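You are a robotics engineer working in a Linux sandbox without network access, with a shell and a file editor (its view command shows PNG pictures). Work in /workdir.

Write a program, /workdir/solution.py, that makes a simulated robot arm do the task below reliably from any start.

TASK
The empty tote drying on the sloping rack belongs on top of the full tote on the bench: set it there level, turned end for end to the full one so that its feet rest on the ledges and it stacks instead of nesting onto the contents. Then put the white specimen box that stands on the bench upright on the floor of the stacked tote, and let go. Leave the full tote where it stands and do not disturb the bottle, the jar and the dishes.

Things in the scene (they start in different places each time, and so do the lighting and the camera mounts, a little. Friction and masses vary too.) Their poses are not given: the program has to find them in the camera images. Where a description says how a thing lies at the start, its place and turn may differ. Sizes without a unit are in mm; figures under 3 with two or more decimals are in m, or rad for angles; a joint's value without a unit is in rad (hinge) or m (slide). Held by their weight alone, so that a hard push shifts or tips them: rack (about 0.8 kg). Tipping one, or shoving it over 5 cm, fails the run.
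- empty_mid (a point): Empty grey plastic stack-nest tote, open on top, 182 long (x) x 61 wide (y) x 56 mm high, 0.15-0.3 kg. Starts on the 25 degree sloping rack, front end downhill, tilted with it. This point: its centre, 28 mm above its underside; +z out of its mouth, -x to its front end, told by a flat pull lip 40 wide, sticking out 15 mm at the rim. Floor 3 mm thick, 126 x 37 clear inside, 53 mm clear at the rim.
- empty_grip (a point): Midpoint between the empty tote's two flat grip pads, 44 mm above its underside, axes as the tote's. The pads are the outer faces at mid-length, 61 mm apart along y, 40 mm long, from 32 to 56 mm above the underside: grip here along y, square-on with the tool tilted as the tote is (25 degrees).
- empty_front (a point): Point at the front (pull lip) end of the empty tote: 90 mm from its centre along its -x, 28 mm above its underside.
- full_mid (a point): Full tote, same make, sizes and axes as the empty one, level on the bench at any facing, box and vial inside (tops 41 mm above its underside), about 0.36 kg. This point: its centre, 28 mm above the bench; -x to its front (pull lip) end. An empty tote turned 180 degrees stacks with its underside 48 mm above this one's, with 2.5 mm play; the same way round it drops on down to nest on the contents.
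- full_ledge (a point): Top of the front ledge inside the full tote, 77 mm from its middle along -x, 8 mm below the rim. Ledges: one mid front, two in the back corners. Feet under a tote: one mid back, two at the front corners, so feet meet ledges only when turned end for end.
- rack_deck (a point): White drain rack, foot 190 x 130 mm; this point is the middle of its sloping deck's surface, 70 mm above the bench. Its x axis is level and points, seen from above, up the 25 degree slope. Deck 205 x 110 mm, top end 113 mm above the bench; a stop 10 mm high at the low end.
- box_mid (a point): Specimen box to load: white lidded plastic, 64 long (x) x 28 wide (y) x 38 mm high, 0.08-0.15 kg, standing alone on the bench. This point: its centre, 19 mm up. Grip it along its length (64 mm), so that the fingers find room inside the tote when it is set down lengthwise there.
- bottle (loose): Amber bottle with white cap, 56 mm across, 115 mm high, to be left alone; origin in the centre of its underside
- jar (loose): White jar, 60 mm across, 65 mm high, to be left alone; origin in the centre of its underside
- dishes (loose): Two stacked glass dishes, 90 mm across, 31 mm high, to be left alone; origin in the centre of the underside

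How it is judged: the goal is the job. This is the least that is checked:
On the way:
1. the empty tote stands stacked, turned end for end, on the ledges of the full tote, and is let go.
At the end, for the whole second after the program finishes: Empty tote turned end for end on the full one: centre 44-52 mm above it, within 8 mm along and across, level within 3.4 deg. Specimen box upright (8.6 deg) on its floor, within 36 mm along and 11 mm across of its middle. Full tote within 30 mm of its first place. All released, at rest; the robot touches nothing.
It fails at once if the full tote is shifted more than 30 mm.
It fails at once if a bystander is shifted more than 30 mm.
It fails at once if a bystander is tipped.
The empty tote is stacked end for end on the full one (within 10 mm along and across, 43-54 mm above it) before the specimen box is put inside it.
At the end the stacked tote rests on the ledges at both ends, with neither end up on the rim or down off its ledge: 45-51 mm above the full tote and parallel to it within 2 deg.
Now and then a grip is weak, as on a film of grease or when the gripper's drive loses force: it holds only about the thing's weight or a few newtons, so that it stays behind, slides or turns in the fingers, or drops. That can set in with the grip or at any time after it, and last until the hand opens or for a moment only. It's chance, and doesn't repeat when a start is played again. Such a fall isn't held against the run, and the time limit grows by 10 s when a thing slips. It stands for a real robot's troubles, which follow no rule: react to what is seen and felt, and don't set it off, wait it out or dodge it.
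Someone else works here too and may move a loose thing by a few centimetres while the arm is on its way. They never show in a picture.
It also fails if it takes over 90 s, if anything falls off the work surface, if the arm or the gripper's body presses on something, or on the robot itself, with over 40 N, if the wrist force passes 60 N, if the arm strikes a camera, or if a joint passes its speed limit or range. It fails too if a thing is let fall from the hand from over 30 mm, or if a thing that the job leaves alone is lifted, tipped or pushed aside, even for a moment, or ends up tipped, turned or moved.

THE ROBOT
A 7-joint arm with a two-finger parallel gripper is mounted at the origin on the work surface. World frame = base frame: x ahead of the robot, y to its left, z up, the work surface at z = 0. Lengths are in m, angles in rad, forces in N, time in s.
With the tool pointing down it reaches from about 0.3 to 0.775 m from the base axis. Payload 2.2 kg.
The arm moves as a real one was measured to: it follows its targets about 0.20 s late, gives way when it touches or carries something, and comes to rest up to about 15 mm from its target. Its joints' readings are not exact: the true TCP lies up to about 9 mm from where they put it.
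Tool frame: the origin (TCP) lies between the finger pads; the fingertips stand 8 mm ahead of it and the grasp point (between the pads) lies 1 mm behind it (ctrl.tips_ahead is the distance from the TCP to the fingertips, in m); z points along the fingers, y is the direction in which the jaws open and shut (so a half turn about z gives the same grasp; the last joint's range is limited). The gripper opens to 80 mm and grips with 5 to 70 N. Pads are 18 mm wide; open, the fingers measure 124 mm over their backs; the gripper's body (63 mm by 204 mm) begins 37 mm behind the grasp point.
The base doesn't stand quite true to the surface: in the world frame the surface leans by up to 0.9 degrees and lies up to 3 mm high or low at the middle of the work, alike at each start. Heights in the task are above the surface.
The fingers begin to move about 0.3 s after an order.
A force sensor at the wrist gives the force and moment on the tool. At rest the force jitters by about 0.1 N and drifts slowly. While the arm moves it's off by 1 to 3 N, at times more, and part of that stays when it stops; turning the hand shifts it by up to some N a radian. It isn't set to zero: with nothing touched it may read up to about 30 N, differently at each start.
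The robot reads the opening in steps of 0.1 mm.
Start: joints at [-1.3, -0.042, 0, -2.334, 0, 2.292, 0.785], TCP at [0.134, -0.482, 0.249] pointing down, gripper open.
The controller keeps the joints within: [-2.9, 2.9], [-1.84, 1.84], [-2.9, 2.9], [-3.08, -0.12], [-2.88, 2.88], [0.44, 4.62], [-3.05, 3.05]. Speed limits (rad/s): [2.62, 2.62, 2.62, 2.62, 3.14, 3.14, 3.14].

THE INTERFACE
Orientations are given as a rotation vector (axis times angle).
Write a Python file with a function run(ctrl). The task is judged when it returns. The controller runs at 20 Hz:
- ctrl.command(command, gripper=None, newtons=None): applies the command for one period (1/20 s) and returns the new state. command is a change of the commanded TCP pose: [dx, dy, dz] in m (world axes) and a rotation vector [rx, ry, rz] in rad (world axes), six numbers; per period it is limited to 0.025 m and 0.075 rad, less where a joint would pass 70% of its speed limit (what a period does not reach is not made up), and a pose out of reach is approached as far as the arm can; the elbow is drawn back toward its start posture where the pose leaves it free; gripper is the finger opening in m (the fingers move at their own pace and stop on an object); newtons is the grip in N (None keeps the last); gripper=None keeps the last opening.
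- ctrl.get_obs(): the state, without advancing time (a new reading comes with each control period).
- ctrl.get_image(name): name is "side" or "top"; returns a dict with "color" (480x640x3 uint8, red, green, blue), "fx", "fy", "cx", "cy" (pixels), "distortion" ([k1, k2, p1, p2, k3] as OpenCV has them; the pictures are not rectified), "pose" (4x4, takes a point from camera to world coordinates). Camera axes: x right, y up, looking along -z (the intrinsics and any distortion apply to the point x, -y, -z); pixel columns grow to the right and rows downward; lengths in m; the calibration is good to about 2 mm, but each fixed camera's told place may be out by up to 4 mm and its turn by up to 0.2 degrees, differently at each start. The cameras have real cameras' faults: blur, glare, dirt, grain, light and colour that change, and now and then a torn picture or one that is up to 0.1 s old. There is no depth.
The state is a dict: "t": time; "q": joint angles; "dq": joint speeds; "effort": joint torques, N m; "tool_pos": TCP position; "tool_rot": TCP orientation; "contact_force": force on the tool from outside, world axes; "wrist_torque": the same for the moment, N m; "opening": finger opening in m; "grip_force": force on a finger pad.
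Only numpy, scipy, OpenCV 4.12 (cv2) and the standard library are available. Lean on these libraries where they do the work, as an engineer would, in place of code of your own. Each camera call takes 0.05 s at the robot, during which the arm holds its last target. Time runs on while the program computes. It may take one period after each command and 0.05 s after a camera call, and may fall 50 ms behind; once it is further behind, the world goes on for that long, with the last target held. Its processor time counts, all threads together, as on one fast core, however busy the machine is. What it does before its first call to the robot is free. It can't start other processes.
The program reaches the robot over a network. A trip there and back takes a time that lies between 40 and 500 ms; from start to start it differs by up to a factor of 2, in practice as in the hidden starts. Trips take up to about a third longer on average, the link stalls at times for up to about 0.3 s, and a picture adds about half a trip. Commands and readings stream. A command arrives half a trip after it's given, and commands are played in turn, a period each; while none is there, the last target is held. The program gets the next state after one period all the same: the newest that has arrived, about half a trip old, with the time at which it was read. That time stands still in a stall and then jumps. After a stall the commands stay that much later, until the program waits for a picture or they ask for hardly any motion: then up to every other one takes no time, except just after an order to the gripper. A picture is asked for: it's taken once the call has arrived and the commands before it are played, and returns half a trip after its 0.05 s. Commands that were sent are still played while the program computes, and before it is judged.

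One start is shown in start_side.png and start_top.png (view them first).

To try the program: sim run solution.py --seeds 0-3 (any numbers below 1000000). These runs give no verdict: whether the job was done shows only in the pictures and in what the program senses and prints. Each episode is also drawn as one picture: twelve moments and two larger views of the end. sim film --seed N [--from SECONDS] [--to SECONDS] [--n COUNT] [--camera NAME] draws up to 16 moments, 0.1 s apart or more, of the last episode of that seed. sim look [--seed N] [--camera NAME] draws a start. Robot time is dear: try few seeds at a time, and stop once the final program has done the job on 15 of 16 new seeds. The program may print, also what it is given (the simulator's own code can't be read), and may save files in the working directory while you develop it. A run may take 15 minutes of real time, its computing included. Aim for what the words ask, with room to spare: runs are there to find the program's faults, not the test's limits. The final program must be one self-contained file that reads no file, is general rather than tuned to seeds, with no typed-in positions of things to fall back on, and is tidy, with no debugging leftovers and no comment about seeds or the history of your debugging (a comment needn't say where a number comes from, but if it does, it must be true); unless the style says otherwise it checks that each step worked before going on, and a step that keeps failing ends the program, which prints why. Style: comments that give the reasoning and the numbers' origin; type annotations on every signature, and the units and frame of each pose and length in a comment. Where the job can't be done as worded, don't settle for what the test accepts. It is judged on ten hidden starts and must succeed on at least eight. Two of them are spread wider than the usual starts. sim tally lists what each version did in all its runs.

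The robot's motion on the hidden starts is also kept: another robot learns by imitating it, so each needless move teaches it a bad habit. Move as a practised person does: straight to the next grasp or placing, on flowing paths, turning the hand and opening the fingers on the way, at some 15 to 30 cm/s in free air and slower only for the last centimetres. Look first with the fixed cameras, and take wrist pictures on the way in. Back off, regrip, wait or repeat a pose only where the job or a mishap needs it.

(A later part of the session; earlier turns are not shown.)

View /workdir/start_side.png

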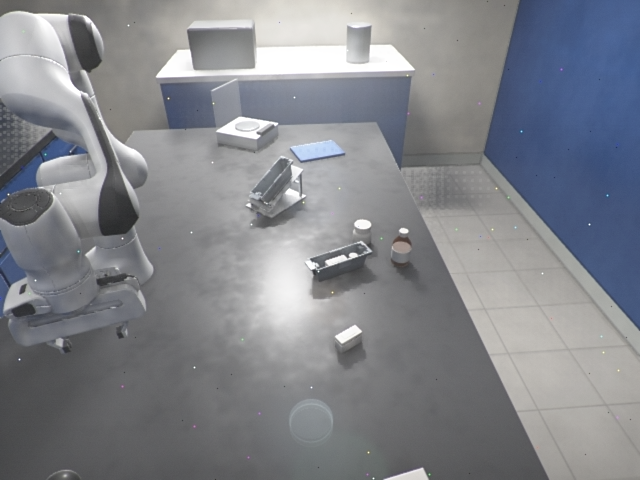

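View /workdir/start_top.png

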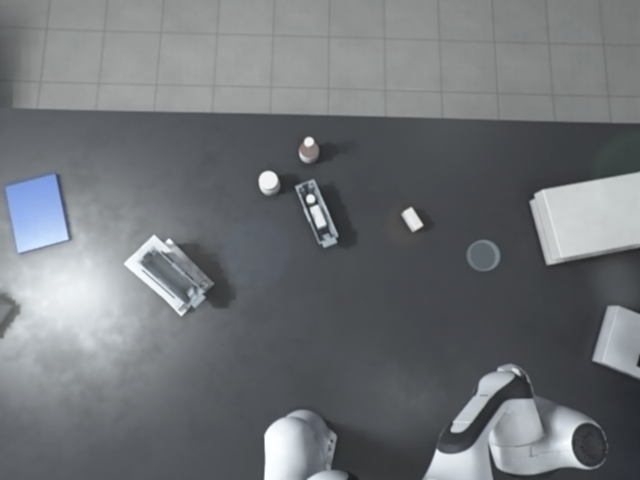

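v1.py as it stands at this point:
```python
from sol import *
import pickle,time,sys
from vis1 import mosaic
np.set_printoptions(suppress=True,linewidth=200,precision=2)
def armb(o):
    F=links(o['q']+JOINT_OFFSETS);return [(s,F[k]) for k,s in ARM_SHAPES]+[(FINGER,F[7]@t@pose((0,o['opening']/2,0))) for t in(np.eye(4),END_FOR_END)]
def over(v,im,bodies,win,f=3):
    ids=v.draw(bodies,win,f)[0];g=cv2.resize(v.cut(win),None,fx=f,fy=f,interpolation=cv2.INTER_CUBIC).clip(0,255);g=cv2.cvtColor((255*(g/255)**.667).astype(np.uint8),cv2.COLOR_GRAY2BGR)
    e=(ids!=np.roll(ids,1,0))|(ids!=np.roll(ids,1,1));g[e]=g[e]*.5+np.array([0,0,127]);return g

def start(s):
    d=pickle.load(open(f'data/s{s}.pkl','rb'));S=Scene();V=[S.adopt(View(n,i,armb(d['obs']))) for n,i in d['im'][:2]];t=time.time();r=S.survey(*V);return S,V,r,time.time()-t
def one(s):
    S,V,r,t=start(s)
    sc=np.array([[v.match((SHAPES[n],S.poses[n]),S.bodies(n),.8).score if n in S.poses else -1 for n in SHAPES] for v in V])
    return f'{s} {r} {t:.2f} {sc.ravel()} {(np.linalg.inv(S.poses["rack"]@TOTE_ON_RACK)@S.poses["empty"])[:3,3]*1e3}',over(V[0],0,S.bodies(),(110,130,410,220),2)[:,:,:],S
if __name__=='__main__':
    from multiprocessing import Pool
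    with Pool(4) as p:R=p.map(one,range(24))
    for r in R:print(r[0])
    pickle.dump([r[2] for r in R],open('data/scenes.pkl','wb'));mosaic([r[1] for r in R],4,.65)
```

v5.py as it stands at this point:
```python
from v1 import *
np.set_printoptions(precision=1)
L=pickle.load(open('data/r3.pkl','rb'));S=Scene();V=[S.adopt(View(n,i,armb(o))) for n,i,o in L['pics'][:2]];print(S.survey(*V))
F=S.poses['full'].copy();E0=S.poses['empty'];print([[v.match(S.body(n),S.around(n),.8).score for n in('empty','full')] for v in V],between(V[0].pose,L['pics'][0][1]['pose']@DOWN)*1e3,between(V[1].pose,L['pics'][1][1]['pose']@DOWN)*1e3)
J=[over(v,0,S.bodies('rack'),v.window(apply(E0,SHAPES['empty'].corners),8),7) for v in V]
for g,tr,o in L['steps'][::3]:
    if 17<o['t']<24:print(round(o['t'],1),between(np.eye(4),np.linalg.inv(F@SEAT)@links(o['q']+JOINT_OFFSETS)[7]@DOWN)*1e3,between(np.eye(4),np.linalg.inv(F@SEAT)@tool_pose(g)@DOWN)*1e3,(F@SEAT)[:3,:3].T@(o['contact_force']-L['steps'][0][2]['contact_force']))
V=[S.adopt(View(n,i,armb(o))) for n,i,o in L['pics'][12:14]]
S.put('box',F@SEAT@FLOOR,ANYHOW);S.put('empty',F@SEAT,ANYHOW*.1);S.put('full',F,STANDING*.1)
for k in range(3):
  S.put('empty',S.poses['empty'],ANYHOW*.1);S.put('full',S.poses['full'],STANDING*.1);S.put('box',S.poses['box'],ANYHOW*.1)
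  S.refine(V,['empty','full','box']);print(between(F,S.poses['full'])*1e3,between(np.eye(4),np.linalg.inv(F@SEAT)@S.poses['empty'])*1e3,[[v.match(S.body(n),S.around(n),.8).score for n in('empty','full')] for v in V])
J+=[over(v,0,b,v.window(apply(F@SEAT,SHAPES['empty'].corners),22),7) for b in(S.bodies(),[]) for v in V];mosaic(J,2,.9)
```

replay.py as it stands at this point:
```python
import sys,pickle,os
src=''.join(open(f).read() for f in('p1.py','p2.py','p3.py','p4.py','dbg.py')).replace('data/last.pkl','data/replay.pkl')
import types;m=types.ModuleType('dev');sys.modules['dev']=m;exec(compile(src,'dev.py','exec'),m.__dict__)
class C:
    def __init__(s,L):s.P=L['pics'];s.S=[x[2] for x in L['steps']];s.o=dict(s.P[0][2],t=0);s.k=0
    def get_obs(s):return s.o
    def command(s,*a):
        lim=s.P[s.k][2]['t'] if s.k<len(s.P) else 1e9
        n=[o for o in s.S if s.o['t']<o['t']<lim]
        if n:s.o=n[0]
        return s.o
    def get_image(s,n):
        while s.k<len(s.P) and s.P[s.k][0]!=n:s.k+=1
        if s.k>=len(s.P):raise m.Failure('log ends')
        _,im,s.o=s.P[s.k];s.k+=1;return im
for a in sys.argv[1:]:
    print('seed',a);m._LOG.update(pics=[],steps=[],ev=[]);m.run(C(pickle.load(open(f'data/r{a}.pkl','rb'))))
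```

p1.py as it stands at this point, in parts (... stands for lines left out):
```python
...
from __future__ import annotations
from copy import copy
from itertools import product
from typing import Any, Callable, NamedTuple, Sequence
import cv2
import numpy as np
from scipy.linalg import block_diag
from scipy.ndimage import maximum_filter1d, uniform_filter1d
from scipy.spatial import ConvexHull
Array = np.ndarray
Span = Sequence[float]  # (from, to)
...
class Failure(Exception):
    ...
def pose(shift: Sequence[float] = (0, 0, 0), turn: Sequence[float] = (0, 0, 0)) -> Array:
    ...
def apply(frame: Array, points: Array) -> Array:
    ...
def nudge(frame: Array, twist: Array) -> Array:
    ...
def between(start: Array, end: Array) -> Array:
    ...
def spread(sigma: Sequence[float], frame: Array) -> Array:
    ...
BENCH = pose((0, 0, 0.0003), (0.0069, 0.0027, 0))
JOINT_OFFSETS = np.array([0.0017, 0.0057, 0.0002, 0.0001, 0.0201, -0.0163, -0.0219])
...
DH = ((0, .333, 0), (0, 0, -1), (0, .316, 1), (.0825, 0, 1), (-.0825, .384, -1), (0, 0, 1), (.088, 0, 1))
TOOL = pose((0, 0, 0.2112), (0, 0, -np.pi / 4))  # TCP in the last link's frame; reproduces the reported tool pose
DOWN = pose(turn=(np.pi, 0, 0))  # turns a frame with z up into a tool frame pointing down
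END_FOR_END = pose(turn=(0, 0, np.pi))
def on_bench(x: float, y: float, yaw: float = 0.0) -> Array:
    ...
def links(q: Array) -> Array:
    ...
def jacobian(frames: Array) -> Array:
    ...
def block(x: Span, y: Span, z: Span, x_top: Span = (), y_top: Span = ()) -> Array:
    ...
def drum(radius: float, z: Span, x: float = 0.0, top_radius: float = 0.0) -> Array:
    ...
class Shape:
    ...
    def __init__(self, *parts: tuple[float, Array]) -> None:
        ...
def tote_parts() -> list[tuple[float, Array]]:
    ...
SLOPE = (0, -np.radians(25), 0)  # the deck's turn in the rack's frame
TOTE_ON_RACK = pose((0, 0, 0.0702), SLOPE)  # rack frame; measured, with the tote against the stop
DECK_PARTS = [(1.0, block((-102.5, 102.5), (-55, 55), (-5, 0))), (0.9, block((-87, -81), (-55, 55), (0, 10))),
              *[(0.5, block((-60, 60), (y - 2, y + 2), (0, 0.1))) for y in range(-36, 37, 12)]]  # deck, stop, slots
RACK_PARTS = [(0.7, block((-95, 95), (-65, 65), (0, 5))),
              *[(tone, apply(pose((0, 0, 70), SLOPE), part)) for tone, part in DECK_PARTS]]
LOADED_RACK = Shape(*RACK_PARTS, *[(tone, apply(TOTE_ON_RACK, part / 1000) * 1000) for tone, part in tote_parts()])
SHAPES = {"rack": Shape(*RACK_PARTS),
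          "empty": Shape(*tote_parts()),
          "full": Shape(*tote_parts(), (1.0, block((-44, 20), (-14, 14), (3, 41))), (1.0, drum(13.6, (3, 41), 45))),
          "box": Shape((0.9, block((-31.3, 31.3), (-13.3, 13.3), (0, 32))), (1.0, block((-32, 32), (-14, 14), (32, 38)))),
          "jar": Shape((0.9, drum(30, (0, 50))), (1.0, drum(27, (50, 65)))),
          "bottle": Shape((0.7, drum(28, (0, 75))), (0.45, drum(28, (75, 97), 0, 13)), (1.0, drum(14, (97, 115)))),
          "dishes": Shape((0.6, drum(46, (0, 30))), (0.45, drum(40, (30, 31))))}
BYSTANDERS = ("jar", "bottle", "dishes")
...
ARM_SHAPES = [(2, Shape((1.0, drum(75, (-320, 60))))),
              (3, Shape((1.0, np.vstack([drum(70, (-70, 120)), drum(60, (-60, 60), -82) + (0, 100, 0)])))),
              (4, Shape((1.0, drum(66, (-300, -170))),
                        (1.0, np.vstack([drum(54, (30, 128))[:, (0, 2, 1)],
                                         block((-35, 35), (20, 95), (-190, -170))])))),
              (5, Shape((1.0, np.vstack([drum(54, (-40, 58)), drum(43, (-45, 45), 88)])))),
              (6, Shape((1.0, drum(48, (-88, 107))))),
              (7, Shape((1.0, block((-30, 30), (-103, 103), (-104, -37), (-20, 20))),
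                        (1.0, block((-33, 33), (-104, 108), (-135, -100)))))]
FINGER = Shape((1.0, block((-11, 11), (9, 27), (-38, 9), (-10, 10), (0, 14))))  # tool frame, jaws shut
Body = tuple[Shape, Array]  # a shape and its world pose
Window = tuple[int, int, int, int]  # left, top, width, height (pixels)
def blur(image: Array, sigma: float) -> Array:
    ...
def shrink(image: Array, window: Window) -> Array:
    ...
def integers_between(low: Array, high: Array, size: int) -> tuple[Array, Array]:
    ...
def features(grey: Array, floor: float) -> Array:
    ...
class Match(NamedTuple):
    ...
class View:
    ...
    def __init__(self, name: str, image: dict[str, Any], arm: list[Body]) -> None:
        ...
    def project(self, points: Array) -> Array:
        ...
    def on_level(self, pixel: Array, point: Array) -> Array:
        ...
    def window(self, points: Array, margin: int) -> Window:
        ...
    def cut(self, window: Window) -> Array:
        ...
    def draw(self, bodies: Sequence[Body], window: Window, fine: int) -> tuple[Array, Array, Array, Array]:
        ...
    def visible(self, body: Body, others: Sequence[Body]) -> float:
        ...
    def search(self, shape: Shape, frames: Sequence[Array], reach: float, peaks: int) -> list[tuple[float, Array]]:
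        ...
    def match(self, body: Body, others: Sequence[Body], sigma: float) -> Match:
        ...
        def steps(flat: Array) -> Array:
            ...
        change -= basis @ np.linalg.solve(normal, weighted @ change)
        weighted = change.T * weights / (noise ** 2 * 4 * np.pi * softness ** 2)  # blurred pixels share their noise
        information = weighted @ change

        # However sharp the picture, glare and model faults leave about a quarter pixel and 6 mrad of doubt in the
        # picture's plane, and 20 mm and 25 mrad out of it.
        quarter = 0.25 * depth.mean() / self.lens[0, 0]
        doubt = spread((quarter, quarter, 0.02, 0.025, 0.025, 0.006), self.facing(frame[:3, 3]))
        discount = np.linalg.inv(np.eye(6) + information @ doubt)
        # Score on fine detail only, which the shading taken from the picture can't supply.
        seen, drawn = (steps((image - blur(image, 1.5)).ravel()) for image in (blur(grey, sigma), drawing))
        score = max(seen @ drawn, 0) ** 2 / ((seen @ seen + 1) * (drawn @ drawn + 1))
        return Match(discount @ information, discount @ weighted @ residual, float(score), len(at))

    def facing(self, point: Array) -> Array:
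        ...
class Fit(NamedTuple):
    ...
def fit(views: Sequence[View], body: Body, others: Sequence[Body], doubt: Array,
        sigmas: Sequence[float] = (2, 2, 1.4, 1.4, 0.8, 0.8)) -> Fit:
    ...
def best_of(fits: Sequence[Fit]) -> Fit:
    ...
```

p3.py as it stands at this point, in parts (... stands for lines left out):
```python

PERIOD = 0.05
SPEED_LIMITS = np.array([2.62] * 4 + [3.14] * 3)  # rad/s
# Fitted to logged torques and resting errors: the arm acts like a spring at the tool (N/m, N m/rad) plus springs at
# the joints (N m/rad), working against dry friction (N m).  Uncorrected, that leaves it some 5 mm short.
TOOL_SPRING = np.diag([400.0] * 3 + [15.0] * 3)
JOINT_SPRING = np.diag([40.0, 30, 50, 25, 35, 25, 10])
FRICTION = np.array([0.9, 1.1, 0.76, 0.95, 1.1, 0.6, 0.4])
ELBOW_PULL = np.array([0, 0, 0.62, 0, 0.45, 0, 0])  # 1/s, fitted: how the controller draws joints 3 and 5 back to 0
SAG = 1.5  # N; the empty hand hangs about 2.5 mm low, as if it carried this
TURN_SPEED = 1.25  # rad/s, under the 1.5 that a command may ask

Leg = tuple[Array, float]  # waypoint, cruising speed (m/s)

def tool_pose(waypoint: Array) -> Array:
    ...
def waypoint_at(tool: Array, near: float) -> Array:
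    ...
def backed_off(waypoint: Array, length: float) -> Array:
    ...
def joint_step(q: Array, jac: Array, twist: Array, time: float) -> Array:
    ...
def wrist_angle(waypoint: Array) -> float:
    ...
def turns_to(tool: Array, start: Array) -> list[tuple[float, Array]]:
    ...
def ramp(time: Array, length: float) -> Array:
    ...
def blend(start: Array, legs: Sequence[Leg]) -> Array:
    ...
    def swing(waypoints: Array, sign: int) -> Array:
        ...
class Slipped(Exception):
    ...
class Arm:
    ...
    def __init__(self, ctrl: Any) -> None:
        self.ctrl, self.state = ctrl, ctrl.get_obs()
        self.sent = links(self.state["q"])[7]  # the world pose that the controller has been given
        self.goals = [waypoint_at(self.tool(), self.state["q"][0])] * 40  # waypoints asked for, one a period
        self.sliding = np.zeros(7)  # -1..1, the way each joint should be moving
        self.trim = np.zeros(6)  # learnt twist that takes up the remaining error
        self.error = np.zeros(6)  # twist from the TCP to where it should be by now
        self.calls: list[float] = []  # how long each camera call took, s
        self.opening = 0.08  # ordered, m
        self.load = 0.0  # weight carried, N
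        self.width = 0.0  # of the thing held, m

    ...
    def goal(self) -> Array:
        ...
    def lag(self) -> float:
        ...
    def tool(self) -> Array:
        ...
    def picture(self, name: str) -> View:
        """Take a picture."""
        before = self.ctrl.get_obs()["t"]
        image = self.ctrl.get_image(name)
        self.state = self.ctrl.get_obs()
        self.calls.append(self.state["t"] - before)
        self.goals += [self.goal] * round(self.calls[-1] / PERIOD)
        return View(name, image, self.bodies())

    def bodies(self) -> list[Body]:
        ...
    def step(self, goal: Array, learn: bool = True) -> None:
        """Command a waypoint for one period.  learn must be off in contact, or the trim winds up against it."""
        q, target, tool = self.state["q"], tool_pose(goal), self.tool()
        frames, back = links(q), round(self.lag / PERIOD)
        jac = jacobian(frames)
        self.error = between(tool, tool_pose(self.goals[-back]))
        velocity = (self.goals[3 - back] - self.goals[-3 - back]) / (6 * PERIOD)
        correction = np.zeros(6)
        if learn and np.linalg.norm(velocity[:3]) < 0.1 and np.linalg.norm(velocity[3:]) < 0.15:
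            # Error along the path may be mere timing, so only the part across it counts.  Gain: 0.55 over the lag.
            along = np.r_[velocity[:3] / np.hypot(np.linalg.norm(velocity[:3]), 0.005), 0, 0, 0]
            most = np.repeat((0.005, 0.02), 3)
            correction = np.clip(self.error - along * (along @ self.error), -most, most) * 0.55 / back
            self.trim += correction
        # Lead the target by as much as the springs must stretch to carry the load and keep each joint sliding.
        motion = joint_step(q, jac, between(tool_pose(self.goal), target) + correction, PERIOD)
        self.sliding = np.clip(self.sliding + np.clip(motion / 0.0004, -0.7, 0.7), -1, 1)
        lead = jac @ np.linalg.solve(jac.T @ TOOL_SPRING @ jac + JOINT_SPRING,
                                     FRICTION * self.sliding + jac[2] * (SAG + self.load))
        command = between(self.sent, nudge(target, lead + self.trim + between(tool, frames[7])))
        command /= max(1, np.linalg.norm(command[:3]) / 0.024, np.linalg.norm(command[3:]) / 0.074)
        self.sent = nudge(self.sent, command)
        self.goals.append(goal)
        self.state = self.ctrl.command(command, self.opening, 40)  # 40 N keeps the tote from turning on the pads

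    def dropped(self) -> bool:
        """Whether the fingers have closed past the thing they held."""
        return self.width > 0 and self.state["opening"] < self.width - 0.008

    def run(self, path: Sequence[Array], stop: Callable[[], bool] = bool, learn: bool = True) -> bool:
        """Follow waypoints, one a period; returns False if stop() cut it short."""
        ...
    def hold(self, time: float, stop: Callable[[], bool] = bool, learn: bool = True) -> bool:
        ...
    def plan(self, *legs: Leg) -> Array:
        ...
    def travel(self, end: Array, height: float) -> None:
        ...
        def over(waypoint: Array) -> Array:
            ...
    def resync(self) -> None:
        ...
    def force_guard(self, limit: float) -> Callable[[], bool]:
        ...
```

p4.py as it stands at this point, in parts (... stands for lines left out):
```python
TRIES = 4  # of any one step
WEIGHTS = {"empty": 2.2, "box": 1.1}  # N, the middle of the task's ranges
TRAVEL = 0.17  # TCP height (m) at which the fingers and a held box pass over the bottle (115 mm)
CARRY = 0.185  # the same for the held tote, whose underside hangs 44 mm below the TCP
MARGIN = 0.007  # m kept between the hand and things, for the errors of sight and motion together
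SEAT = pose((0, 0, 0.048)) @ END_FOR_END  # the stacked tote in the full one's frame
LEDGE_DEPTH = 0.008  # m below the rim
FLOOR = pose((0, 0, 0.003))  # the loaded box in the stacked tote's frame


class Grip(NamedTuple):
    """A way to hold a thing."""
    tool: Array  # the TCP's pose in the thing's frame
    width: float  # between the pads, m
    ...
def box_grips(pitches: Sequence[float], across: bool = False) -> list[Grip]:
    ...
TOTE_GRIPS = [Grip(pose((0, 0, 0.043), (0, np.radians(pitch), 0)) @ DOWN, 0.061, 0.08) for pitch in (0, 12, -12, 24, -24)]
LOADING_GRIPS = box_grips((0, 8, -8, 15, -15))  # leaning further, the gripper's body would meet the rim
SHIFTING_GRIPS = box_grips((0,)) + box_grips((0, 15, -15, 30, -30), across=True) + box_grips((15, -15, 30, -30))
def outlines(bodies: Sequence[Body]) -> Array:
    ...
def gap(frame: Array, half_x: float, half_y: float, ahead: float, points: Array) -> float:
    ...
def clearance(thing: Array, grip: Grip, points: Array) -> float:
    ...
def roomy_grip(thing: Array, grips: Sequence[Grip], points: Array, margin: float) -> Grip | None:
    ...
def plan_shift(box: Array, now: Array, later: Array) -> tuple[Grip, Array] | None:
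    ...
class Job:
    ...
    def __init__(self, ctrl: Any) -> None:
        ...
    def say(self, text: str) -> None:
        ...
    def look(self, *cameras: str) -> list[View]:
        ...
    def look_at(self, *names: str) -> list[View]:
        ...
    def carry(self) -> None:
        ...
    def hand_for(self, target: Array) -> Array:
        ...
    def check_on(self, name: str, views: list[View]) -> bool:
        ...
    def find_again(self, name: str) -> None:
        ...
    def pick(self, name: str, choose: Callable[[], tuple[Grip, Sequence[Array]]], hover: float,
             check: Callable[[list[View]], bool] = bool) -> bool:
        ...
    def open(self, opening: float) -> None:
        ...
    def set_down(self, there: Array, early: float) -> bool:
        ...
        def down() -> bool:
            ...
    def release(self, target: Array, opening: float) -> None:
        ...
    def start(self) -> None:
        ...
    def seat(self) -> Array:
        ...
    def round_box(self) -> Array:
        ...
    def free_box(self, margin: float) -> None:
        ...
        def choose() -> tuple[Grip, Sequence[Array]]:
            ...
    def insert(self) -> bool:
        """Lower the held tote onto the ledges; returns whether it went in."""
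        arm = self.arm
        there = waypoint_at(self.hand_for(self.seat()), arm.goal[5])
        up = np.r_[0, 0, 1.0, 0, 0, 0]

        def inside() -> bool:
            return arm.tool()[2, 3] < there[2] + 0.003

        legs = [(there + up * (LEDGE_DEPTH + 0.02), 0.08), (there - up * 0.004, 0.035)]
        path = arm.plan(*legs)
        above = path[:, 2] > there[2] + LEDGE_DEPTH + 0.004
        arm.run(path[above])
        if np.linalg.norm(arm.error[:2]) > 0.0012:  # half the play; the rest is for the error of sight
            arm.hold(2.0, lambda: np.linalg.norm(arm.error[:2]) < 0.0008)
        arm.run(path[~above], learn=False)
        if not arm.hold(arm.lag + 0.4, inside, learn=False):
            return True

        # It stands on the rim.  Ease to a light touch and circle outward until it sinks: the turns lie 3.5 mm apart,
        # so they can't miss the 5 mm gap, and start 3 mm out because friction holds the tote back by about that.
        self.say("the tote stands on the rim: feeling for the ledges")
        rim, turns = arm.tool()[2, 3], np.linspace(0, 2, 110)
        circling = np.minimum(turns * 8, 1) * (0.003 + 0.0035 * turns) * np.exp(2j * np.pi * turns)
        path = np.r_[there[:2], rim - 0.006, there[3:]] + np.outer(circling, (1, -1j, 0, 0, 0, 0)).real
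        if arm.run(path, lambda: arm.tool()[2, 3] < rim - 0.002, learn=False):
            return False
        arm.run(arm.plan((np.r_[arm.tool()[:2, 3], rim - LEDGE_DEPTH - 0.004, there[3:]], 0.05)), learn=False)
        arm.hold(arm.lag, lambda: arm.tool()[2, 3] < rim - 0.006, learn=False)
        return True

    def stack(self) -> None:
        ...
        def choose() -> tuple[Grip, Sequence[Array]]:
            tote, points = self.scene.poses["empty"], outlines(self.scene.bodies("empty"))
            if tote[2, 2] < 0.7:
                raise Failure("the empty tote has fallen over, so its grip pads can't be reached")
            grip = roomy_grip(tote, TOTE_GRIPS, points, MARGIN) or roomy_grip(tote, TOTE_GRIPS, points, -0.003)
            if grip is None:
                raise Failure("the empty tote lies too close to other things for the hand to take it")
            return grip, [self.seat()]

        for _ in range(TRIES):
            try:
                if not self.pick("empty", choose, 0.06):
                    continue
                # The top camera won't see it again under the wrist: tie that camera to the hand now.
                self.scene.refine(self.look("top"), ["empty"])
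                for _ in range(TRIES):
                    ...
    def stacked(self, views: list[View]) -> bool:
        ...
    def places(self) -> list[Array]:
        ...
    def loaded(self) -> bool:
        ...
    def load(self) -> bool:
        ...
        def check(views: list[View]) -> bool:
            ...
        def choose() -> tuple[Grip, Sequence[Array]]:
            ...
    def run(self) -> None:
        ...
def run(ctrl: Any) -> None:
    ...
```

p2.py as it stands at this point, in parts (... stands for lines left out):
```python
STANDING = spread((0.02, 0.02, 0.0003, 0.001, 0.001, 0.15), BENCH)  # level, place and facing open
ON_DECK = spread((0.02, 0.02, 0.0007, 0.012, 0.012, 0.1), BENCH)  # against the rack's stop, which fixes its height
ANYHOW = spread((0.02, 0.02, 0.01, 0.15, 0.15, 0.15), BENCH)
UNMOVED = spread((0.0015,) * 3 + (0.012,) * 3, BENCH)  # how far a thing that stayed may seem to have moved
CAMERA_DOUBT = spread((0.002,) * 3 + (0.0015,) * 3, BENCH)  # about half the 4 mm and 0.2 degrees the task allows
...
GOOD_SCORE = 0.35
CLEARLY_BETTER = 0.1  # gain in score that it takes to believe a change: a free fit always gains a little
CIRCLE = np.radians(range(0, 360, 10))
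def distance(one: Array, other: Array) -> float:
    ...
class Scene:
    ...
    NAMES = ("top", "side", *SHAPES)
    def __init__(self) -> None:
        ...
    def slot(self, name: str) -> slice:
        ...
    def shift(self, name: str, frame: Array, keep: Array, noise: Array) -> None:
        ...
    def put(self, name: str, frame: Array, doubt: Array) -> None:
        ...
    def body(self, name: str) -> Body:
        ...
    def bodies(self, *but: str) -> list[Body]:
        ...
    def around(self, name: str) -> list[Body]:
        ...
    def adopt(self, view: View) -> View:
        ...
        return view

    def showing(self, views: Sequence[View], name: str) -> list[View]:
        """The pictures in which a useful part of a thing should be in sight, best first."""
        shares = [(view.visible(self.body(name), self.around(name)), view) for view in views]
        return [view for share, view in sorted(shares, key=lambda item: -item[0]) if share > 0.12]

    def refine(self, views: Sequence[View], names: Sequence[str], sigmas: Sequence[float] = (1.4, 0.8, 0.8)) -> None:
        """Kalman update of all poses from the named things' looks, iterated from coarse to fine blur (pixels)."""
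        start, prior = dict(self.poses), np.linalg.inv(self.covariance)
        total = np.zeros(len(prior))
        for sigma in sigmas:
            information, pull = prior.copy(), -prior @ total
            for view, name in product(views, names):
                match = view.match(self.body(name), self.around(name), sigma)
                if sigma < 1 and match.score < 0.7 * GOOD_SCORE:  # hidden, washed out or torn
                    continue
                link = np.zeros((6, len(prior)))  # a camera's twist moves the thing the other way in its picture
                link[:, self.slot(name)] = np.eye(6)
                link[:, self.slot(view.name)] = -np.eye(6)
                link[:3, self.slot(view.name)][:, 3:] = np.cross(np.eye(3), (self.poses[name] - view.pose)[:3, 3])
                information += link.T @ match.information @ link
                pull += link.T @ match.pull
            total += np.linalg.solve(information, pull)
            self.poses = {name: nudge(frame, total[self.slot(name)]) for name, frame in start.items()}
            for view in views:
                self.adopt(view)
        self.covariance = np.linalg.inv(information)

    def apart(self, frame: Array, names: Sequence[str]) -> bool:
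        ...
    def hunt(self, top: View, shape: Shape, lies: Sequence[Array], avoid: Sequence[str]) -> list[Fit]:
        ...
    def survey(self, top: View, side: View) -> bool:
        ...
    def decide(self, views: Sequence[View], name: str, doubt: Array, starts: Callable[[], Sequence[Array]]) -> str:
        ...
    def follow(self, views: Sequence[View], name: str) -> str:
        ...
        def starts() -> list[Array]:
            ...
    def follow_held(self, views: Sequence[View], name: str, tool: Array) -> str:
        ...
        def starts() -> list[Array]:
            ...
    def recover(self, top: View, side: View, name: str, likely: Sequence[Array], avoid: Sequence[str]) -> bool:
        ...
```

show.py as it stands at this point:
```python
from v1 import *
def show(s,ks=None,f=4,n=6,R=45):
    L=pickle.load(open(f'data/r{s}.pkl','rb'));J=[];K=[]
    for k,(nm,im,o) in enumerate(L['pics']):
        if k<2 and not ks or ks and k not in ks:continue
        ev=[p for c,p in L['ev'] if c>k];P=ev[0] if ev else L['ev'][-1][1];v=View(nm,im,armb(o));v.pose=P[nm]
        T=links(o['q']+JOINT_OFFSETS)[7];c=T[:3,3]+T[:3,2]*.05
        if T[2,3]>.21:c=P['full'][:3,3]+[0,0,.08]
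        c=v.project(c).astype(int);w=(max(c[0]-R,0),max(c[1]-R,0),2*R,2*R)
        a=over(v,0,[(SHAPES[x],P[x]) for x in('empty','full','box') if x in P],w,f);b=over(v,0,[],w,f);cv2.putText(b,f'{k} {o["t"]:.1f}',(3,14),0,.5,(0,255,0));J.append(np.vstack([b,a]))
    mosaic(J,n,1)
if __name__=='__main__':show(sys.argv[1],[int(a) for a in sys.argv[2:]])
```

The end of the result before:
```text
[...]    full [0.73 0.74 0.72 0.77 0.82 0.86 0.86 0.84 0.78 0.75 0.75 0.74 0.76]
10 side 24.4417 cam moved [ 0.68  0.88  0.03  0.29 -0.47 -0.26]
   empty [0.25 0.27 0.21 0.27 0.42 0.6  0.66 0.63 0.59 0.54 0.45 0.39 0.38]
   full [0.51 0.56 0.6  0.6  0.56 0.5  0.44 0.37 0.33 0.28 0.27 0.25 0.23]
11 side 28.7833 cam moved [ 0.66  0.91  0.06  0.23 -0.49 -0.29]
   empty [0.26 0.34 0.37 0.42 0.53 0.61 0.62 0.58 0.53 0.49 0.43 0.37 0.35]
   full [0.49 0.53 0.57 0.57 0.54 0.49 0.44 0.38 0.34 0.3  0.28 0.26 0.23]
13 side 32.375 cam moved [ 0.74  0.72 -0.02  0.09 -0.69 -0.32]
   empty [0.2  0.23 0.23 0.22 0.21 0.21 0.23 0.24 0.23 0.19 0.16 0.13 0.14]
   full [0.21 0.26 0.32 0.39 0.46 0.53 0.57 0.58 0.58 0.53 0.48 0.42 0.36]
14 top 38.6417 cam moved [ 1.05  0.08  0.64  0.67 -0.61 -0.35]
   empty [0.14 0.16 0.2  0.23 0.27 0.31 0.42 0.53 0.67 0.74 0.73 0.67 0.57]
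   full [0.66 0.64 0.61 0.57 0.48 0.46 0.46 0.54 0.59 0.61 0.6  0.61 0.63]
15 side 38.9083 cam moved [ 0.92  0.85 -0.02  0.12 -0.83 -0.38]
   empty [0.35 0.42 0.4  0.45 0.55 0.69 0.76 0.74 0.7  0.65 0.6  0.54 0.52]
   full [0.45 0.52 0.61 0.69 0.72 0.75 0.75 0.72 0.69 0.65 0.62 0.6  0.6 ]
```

```bash
cd /workdir; export OPENBLAS_NUM_THREADS=1; cat > c4.py <<'E'
from show import *
np.set_printoptions(precision=2)
L=pickle.load(open(f'data/r{sys.argv[1]}.pkl','rb'))
for k in map(int,sys.argv[2:]):
    nm,im,o=L['pics'][k];P=[p for c,p in L['ev'] if c>k][0];v=View(nm,im,armb(o));v.pose=P[nm];print(k,nm,o['t'])
    for n in('empty','full','box'):
        M=[v.match((SHAPES[n],pose((0,y/1e3,0))@P[n]),[(SHAPES[x],P[x]) for x in('empty','full','box','rack') if x!=n],.8) for y in range(-6,7)]
        if M[6].pixels:print('  ',n,np.array([m.score for m in M]),'\n       ',np.array([m.pull[1]/m.information[1,1]*1e3 for m in M]),1e3/M[6].information[1,1]**.5)
E
python3 c4.py 1 0 1 3 4
```

```text
0 top 0.1917
   empty [0.13 0.08 0.06 0.09 0.18 0.26 0.35 0.42 0.44 0.43 0.37 0.29 0.21] 
        [ 2.14  2.8   3.02  2.33  1.22  0.58 -0.23 -1.11 -1.9  -2.54 -3.02 -3.28 -3.52] 1.0914928315550592
   full [0.25 0.33 0.42 0.53 0.62 0.74 0.82 0.84 0.79 0.69 0.54 0.41 0.33] 
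        [ 4.38  4.46  3.92  3.16  2.25  1.24  0.58  0.45 -0.1  -1.23 -2.36 -3.18 -3.46] 1.0433983836129848
   box [0.12 0.21 0.34 0.49 0.66 0.8  0.88 0.86 0.77 0.64 0.49 0.5  0.61] 
        [ 4.56  4.64  4.06  3.32  2.33  0.9  -0.17 -0.91 -1.93 -2.58 -2.43 -2.12 -1.31] 0.8498710971008039
1 side 0.4583
   empty [0.41 0.48 0.52 0.59 0.65 0.75 0.79 0.77 0.76 0.72 0.68 0.63 0.58] 
        [ 5.69  4.83  4.15  3.31  2.47  1.56  0.74 -0.18 -1.3  -2.29 -3.37 -4.07 -4.79] 1.9138379413369047
   full [0.48 0.6  0.72 0.82 0.84 0.81 0.72 0.6  0.45 0.32 0.22 0.14 0.09] 
        [ 4.13  3.    2.05  1.13  0.39 -0.3  -1.35 -2.38 -3.54 -4.55 -5.43 -6.11 -6.37] 1.3522398722517435
   box [0.27 0.33 0.38 0.46 0.56 0.64 0.7  0.73 0.71 0.61 0.48 0.33 0.18] 
        [ 4.5   4.21  3.89  3.42  2.91  1.73  0.33 -0.92 -1.79 -2.42 -3.15 -3.69 -4.12] 1.217280318518958
3 top 8.1167
   empty [0.41 0.46 0.46 0.44 0.41 0.42 0.49 0.51 0.5  0.55 0.58 0.63 0.67] 
        [-0.21  0.27  0.75  0.66  0.28 -0.25 -0.45 -0.    0.45  0.2  -0.73 -0.88 -0.35] 1.1545018586384304
   full [0.26 0.35 0.45 0.57 0.67 0.78 0.84 0.83 0.76 0.64 0.51 0.38 0.29] 
        [ 4.44  4.61  3.91  3.14  2.26  1.19  0.4   0.12 -0.7  -2.02 -3.09 -3.47 -3.57] 0.9975348366972826
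   box [0.14 0.24 0.35 0.49 0.67 0.83 0.91 0.93 0.85 0.71 0.54 0.52 0.59] 
        [ 4.22  4.16  3.67  3.06  2.01  0.95  0.03 -0.71 -1.68 -2.39 -2.22 -2.63 -2.19] 0.8866498016905071
4 side 10.8667
   empty [0.21 0.26 0.33 0.38 0.44 0.48 0.52 0.53 0.49 0.45 0.38 0.32 0.27] 
        [ 2.83  2.57  2.37  1.57  0.78  0.12 -0.39 -0.91 -1.56 -2.1  -2.39 -2.56 -2.58] 1.5079103299412324
   full [0.47 0.53 0.57 0.6  0.59 0.56 0.48 0.41 0.32 0.24 0.17 0.12 0.08] 
        [ 2.54  1.99  1.52  0.91  0.41 -0.21 -0.82 -1.53 -2.04 -2.32 -2.75 -2.76 -2.68] 1.5092830403837818
   box [0.32 0.31 0.26 0.31 0.41 0.54 0.63 0.69 0.68 0.58 0.45 0.3  0.16] 
        [ 3.65  4.    3.88  3.63  3.2   2.33  1.28  0.13 -0.91 -1.87 -2.82 -3.36 -3.75] 1.221057769540499
```

```bash
cd /workdir; export OPENBLAS_NUM_THREADS=1; cat > v5.py <<'E'
from v1 import *
def one(s):
    S,V,r,t=start(s);out=[]
    for v in V:
      for n in('empty','full','box'):
        ys=np.arange(-5,6);sc=np.array([v.match((SHAPES[n],pose((0,y/1e3,0))@S.poses[n]),S.around(n),.8).score for y in ys]);w=np.maximum(sc-sc.max()*.85,0);out.append(w@ys/w.sum())
    return out+[np.degrees(np.arctan2(*S.poses['full'][1::-1,0]))]+list(S.poses['full'][:2,3]*1e3)
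if __name__=='__main__':
    from multiprocessing import Pool
    with Pool(4) as p:R=np.array(p.map(one,range(24)))
    np.set_printoptions(precision=1)
    if len(sys.argv)>1:print(R)
    np.set_printoptions(precision=2);print(R.mean(0)[:6],R.std(0)[:6])
E
cat p1.py p2.py p3.py p4.py > sol.py; python3 v5.py 1
python3 - <<'E'
s=open('p1.py').read()
s=s.replace("""        doubt = spread((quarter, quarter, 0.02, 0.025, 0.025, 0.006), self.facing(frame[:3, 3]))
""","""        pivot = np.eye(6)  # those turns are about the middle of the edges seen, not about the origin
        pivot[:3, 3:] = np.cross(np.eye(3), np.average(lever, 0, (gx * gx + gy * gy).ravel()[at] + 1e-9))
        doubt = pivot @ spread((quarter, quarter, 0.02, 0.025, 0.025, 0.006), self.facing(frame[:3, 3])) @ pivot.T
""")
open('p1.py','w').write(s)
import numpy as np
c=np.array([0,0,1.]);w=np.array([1.,0,0]);print(np.cross(np.eye(3),c)@w, -np.cross(w,c))
E
cat p1.py p2.py p3.py p4.py > sol.py; python3 v5.py 1
```

```text
[[   0.2    1.5    0.4    0.4    1.3    1.4  173.6  597.9  -78.1]
 [   1.6    0.7    0.3    0.3   -2.     0.9 -162.5  544.8   56.3]
 [  -2.4   -0.4   -0.3   -0.1    1.     2.5  -94.3  492.2  -64.2]
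 [   0.6    1.5   -0.3   -1.7    0.5   -0.2  156.3  604.2    7.9]
 [  -0.7    0.8    0.3    1.3    0.1   -0.7  -31.7  539.6  -40.5]
 [   1.7    1.2   -0.3    0.7    0.     1.9  164.1  499.6 -285.8]
 [  -1.    -1.1   -0.3   -1.     0.8   -0.4  -75.6  648.9 -173.9]
 [  -2.2   -0.8    0.6    1.2    1.5    2.5  -86.2  596.7  -99.5]
 [   0.2   -0.6    0.2   -0.2    0.7    2.4 -129.7  439.2 -166.3]
 [   1.3    0.6   -0.     1.4   -1.     0.6 -121.   629.5 -161.2]
 [   0.4   -0.3   -0.2    0.5    0.3    2.  -112.   453.8  -53.3]
 [   0.1    1.    -0.1   -0.8    1.6    1.6  -56.9  430.6 -353.7]
 [  -0.5    1.4   -0.6    0.5    0.8   -1.5  166.3  498.7  -61.6]
 [   0.7    1.    -0.3    0.5   -0.2   -0.8  125.6  588.2   21.2]
 [   2.     0.8   -0.5    2.6    2.    -0.6  109.7  442.4 -325.4]
 [   0.9    1.2   -1.4   -0.3    1.6   -0.2  104.9  475.  -294.2]
 [   0.2   -0.1   -0.5   -1.5   -0.1   -1.1  -25.7  507.2   50.4]
 [   3.2    2.2    0.3    1.1    0.5   -1.3   76.9  514.1 -255.1]
 [   2.3    1.3   -3.4    2.    -0.5    2.    17.4  500.9 -359.9]
 [   1.8    0.    -0.7   -0.1    0.5    0.7  -58.9  479.  -335.9]
 [   0.4    0.5    0.4    0.1    1.7    1.5   -5.5  401.9 -313. ]
 [   3.3   -0.5    0.     0.8    0.4   -0.1  -50.3  470.9 -345.4]
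 [   3.9    1.6    0.3    0.9    2.1    2.2   95.   550.3 -156.9]
 [  -1.3   -0.4   -0.9    0.7   -0.5   -1.  -166.6  514.7   70.4]]
[ 0.69  0.54 -0.29  0.38  0.55  0.6 ] [1.59 0.88 0.79 0.99 0.97 1.34]
[0. 1. 0.] [-0.  1. -0.]
[[   0.5    0.1    0.4    0.9    0.4    1.   173.6  597.4  -76.9]
 [   0.4    0.5   -0.7    1.    -0.9    0.6 -162.6  543.8   56. ]
 [  -0.     0.3   -0.1   -0.5    0.5    2.1  -94.3  492.3  -64.9]
 [   1.1    0.3   -0.3   -1.7    0.3    1.2  156.3  604.3    8.6]
 [   0.2    0.1    0.4    1.4    0.1    0.2  -31.7  540.4  -41.2]
 [   0.8    0.4   -0.7    0.1   -0.     2.5  164.1  498.9 -285.5]
 [   0.6   -0.2    0.2   -0.8    0.6   -0.9  -75.6  648.7 -174.2]
 [  -0.2   -0.2    0.2    1.     1.     2.   -86.2  596.  -100.3]
 [   0.9   -0.4    0.5    0.2    0.4    2.  -129.7  439.3 -166.7]
 [   0.9    0.2   -0.     1.3   -0.5    2.1 -120.9  629.6 -161.2]
 [   0.6   -0.1    0.2    0.9    0.6    1.8 -111.9  453.6  -53.5]
 [  -0.     0.1   -0.    -0.4    0.4    1.7  -56.8  430.8 -352.5]
 [  -1.1    0.1   -0.8    0.6    0.2   -0.9  166.3  498.6  -60.4]
 [  -0.1    0.3   -0.1    1.1   -0.1   -0.   125.6  587.9   21.9]
 [   2.2   -0.1   -0.3    2.4    0.4   -0.8  109.8  442.3 -324.4]
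 [   1.1    0.4   -0.8   -0.4   -0.2    0.   105.   475.1 -292.9]
 [   1.1    0.1   -0.6    2.3    0.8   -0.1  -25.7  506.9   49.4]
 [   1.2    0.4   -0.1    1.7   -0.4   -0.5   77.   514.3 -253.2]
 [   2.     0.3   -1.6    1.8   -0.5    2.4   17.4  500.7 -360. ]
 [   0.7   -0.1   -0.2    0.1    0.2    1.1  -58.9  478.9 -335.2]
 [   0.5   -0.6    0.7    0.3    0.9    1.4   -5.4  402.5 -312.2]
 [   1.6   -0.2   -0.2    0.8   -0.1   -0.1  -50.3  471.  -344.5]
 [   1.2    0.1    0.2    0.9    1.1    2.8   95.   550.2 -155.2]
 [   0.1    0.2   -0.1    1.3    0.3    0.7 -166.6  514.7   68.4]]
[ 0.67  0.08 -0.15  0.68  0.22  0.94] [0.72 0.27 0.49 0.96 0.49 1.14]
```

```bash
cd /workdir; export OPENBLAS_NUM_THREADS=1; python3 - <<'E'
def sub(f,a,b):
    s=open(f).read();assert s.count(a)==1,(f,a,s.count(a));open(f,'w').write(s.replace(a,b))
sub('p3.py','''FRICTION = np.array([0.9, 1.1, 0.76, 0.95, 1.1, 0.6, 0.4])''','''FRICTION = 0.85 * np.array([0.7, 1.15, 0.63, 1.1, 1.1, 0.8, 0.38])  # a little short: too much makes the arm hunt''')
sub('p3.py','''        self.sliding = np.zeros(7)  # -1..1, the way each joint should be moving
''','''        self.sliding = [np.zeros(7)] * 40  # -1..1, the way each joint should be moving, one a period
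''')
sub('p3.py','''        self.error = np.zeros(6)  # twist from the TCP to where it should be by now
''','''        self.errors: list[Array] = []  # twist from the TCP to where it should be by now, one a period
''')
sub('p3.py','''        self.goals += [self.goal] * round(self.calls[-1] / PERIOD)
''','''        self.goals += [self.goal] * round(self.calls[-1] / PERIOD)
        self.sliding += self.sliding[-1:] * round(self.calls[-1] / PERIOD)
''')
s=open('p3.py').read();a=s.index("        self.error = between(tool, tool_pose(self.goals[-back]))");b=s.index("        command = between(self.sent")
s=s[:a]+'''        error = between(tool, tool_pose(self.goals[-back]))
        velocity = (self.goals[3 - back] - self.goals[-3 - back]) / (6 * PERIOD)
        motion = joint_step(q, jac, between(tool_pose(self.goal), target), PERIOD)
        if learn and np.linalg.norm(velocity[:3]) < 0.1 and np.linalg.norm(velocity[3:]) < 0.15:
            # Error along the path may be mere timing, so only the part across it counts.  Gain: 0.55 over the lag.
            along = np.r_[velocity[:3] / np.hypot(np.linalg.norm(velocity[:3]), 0.005), 0, 0, 0]
            most = np.repeat((0.005, 0.02), 3)
            correction = np.linalg.pinv(jac) @ np.clip(error - along * (along @ error), -most, most) * 0.55 / back
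            # A joint whose lead has just been turned the right way will mend itself: trimming it too would overshoot.
            mending = np.clip(2 * (self.sliding[-1] - self.sliding[-back]) * np.sign(correction), 0, 1)
            self.trim += jac @ (correction * (1 - mending))
            motion += 1.5 * correction
        # Lead the target by as much as the springs must stretch to carry the load and keep each joint sliding.
        self.sliding.append(np.clip(self.sliding[-1] + np.clip(motion / 0.0004, -0.7, 0.7), -1, 1))
        lead = jac @ np.linalg.solve(jac.T @ TOOL_SPRING @ jac + JOINT_SPRING,
                                     FRICTION * self.sliding[-1] + jac[2] * (SAG + self.load))
'''+s[b:]
s=s.replace('''        self.goals.append(goal)
''','''        self.goals.append(goal)
        self.errors.append(error)
''')
s=s.replace('''    def dropped(self)''','''    def on_line(self, tolerance: float) -> bool:
        """Whether the TCP is within tolerance (m) of its goal in x and y, and will be in 0.15 s at this rate."""
        now, before = self.errors[-1][:2], self.errors[-4][:2]
        return max(np.linalg.norm(now), np.linalg.norm(2 * now - before)) < tolerance

    def dropped(self)''')
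open('p3.py','w').write(s)
sub('p4.py','''        if np.linalg.norm(arm.error[:2]) > 0.0012:  # half the play; the rest is for the error of sight
            arm.hold(2.0, lambda: np.linalg.norm(arm.error[:2]) < 0.0008)
''','''        arm.hold(2.5, lambda: arm.on_line(0.0012))  # half the play; the rest is for the error of sight
''')
sub('p4.py','there[2] + 0.003\n','there[2] + LEDGE_DEPTH / 2\n')
sub('p2.py','''    def refine(self, views: Sequence[View], names: Sequence[str], sigmas: Sequence[float] = (1.4, 0.8, 0.8)) -> None:
        """Kalman update of all poses from the named things' looks, iterated from coarse to fine blur (pixels)."""
        start, prior = dict(self.poses), np.linalg.inv(self.covariance)
        total = np.zeros(len(prior))
''','''    def refine(self, views: Sequence[View], names: Sequence[str], sigmas: Sequence[float] = (1.4, 0.8, 0.8),
               guesses: Sequence[Array] = ()) -> None:
        """Kalman update of all poses from the named things' looks, iterated from coarse to fine blur (pixels).
        guesses: twists of the first thing; the iteration starts from the one that matches best."""
        start, prior = dict(self.poses), np.linalg.inv(self.covariance)
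        total, first = np.zeros(len(prior)), names[0]
        if len(guesses):
            total[self.slot(first)] = max(guesses, key=lambda twist: sum(
                view.match((SHAPES[first], nudge(start[first], twist)), self.around(first), 0.8).score for view in views))
            self.poses[first] = nudge(start[first], total[self.slot(first)])
''')
sub('p4.py','''                # The top camera won't see it again under the wrist: tie that camera to the hand now.
                self.scene.refine(self.look("top"), ["empty"])
''','''                # The top camera won't see it again under the wrist: tie that camera to the hand now.  The pads have
                # pushed it across by that camera's error, which may be some 8 mm.
                self.scene.refine(self.look("top"), ["empty"], guesses=np.outer(SIDEWAYS, np.r_[self.carried_from[:3, 1], 0, 0, 0]))
''')
sub('p4.py','''FLOOR = pose''','''SIDEWAYS = np.linspace(-0.009, 0.009, 10)
FLOOR = pose''')
E
python3 replay.py 1 2 3 | grep -v '^ *[0-9.]* follow'; cat > c5.py <<'E'
from show import *
np.set_printoptions(precision=2)
for s in sys.argv[1:]:
    L=pickle.load(open(f'data/r{s}.pkl','rb'));k=[i for i,p in enumerate(L['pics']) if p[0]=='top' and p[2]['grip_force']>2][0]
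    nm,im,o=L['pics'][k];P=[p for c,p in L['ev'] if c>k][0];v=View(nm,im,armb(o));v.pose=P[nm];d=links(o['q'])[7][:3,1]
    M=[v.match((SHAPES['empty'],pose(d*y/1e3)@P['empty']),[(SHAPES[x],P[x]) for x in('full','rack')],.8) for y in range(-12,13,2)];print(s,d,M[6].pixels,np.array([m.score for m in M]))
E
python3 c5.py 1 2 3
```

```text
seed 1
      refine ['side'] empty [ 0.  -0.   0.   0.4 -0.8  1. ]
      7.8 pick empty True [ 2.   1.   0.6  7.7  3.8 11.7] 0.06075 [ 0.4  0.4  0.  -2.3 -1.1  3.1  2. ]
      refine ['top'] empty [-1.  -0.1 -0.   1.2 -6.6  1.3]
      refine ['side'] empty [ 0.5  0.  -0.7  0.1 -2.3 -0. ] full [ 0.7  0.1 -0.   0.   0.1 -1.2]
 14.2 s  the tote stands on the rim: feeling for the ledges
      17.3 insert True [-0.1 -1.7  2.3  3.8 -9.1  1.3] [ 1.4 -8.  -6.2] lag 0.44 [ -4.3   1.1  -2.6  -9.1   4.  -12.6]
 17.8 s  tote set down
      refine ['top', 'side'] empty [-0.6  2.2 -0.3 -0.7  0.5  3.8]
      stacked True [-0.1  1.2 -0.3 -0.5  0.7  4.9] top 0.83/1951 side 0.69/871
      refine ['top', 'side'] box [-0.   0.2  0.   0.  -0.   0.7]
 21.1 s  missed the box: the fingers stopped 80 mm apart
 21.1 s  looking for the box again
      refine ['top', 'side'] box [  1.   -1.8   0.  -48.4 -18.2  -0.1]
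      21.7 pick box False [ -21.8 -243.5 -132.3    9.4    6.9 -550.4] 0.080055 [-0.3  0.1 -0.1 -2.5  0.   2.7 -1.4]
      refine ['top', 'side'] empty [ 0.1  0.4 -0.2  0.4  1.4  0.7]
      stacked True [ 0.2  1.6 -0.5  0.2  1.9  5.3] top 0.83/1178 side 0.62/1796
      refine ['top', 'side'] box [ 0.1 -0.  -0.6 -9.1 -3.4 -0.9]
 28.4 s  missed the box: the fingers stopped 80 mm apart
 28.4 s  looking for the box again
      refine ['top', 'side'] box [-0.1  0.8 -0.5 27.3  5.  -0.2]
      32.4 pick box False [ 112.3  173.3 -114.    10.4   -5.1 1126. ] 0.06102 [ 0.1  0.3  0.  -2.2 -0.   2.5 -2.5]
      refine ['top', 'side'] empty [-0.1  0.3 -0.1 -0.2 -0.6 -5.3]
      stacked True [ 0.3  2.  -0.6 -0.1  1.4  0. ] top 0.76/1942 side 0.67/852
      refine ['top', 'side'] box [-0.   0.4 -0.4 14.5 -2.  -1.4]
      41.6 pick box True [  8.2  -5.  -56.3 -99.2  -9.5   8. ] 0.06372 [-0.3  0.4 -0.1 -2.5  0.1  2.9 -1.5]
      refine ['side'] empty [-0.1  0.   0.   0.3  0.8 -0.7]
      47.8 set_down False [  3.4  10.7 150.8]
 47.8 s  the box met the rim
      refine ['side'] empty [-0.  -0.   0.   0.2  0.9 -0.4]
      50.0 set_down False [-173.3  219.7  223.7]
 50.0 s  the box met the rim
      refine ['side'] empty [-0.   0.   0.   0.2  1.  -0.4]
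      50.6 set_down False [-189.6  232.1  226.6]
 50.6 s  the box met the rim
Giving up log ends
seed 2
      refine ['side'] empty [-0.1  0.  -0.  -2.6  1.4 -1.3]
      8.3 pick empty True [ 2.6  4.5  0.9  5.9  3.2 11.3] 0.06075 [ 0.6  0.5  0.  -2.2 -0.8  3.1  1.7]
      refine ['top'] empty [-0.2 -0.1  0.   0.3 -2.  -0.5]
      refine ['top', 'side'] empty [-0.1 -2.6  1.4  0.4 -0.6  1.7] full [-2.3 -0.2  0.  -0.  -0.   1.6]
 18.3 s  the tote stands on the rim: feeling for the ledges
      18.3 insert False [  119.3  -156.7    78.3    -0.7    -0.2 -1295. ] [  0.7  -3.1 -12.8] lag 0.47 [-5.2  1.1  7.7 -8.9 -4.  -7.3]
      refine ['side'] empty [0. 0. 0. 0. 0. 0.] full [0. 0. 0. 0. 0. 0.]
 19.9 s  a tote has moved: lining up again
      refine ['side'] empty [0. 0. 0. 0. 0. 0.] full [0. 0. 0. 0. 0. 0.]
 25.5 s  a tote has moved: lining up again
      refine ['side'] empty [0. 0. 0. 0. 0. 0.] full [0. 0. 0. 0. 0. 0.]
 28.7 s  a tote has moved: lining up again
Giving up the empty tote won't go onto the ledges
seed 3
      refine ['side'] empty [-0.1 -0.  -0.1 -3.   0.3 -2.6]
      8.4 pick empty True [ 2.4  2.8  0.4  3.  -0.7  1.9] 0.06075 [ 0.5  0.5  0.  -2.2 -0.8  3.1  1.8]
      refine ['top'] empty [-0.7 -0.3 -0.1  1.7 -4.6  1.2]
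      refine ['side'] empty [-1.5  0.6  0.7  1.1 -0.1 -0.5] full [-0.8 -0.7 -0.   0.  -0.   1.3]
 15.6 s  the tote stands on the rim: feeling for the ledges
      16.2 insert True [-0.3 -0.5  0.  -0.8 -0.4 -0. ] [3.9 0.2 0.5] lag 0.59 [-2.6 -0.8 -1.2  0.8  5.3  0.5]
 16.7 s  tote set down
      refine ['top', 'side'] empty [-0.8 -0.4 -0.2 -0.1  0.7  3.1]
      stacked True [-0.8 -1.6 -0.2 -0.3  0.6  3. ] top 0.86/1949 side 0.76/734
 20.0 s  the box has moved
      refine ['top', 'side'] box [-0.2  0.1 -0.  -0.1 -0.1  2.4]
      22.8 pick box True [ 2.7 -4.4  1.5  4.1  3.4  9.5] 0.06372 [-0.4  0.6 -0.  -2.   0.   2.7  0.2]
      refine ['side'] empty [ 0.2  0.   0.   0.1  0.2 -0.5]
      27.7 set_down True [-3.8 -5.8  1.5]
 29.6 s  the box has moved
      refine ['side'] box [ 0.1 -0.2 -0.  -0.1 -0.  21.5]
 29.6 s  done: the totes are stacked and the box stands inside
1 [ 0.3  -0.95 -0.02] 723 [0.37 0.32 0.48 0.72 0.61 0.53 0.49 0.41 0.45 0.38 0.36 0.42 0.16]
2 [ 0.39 -0.92 -0.03] 699 [0.08 0.23 0.26 0.33 0.44 0.61 0.66 0.48 0.13 0.09 0.08 0.   0.05]
3 [ 0.33 -0.94 -0.02] 705 [0.01 0.02 0.05 0.16 0.42 0.6  0.72 0.6  0.34 0.01 0.   0.   0.04]
```

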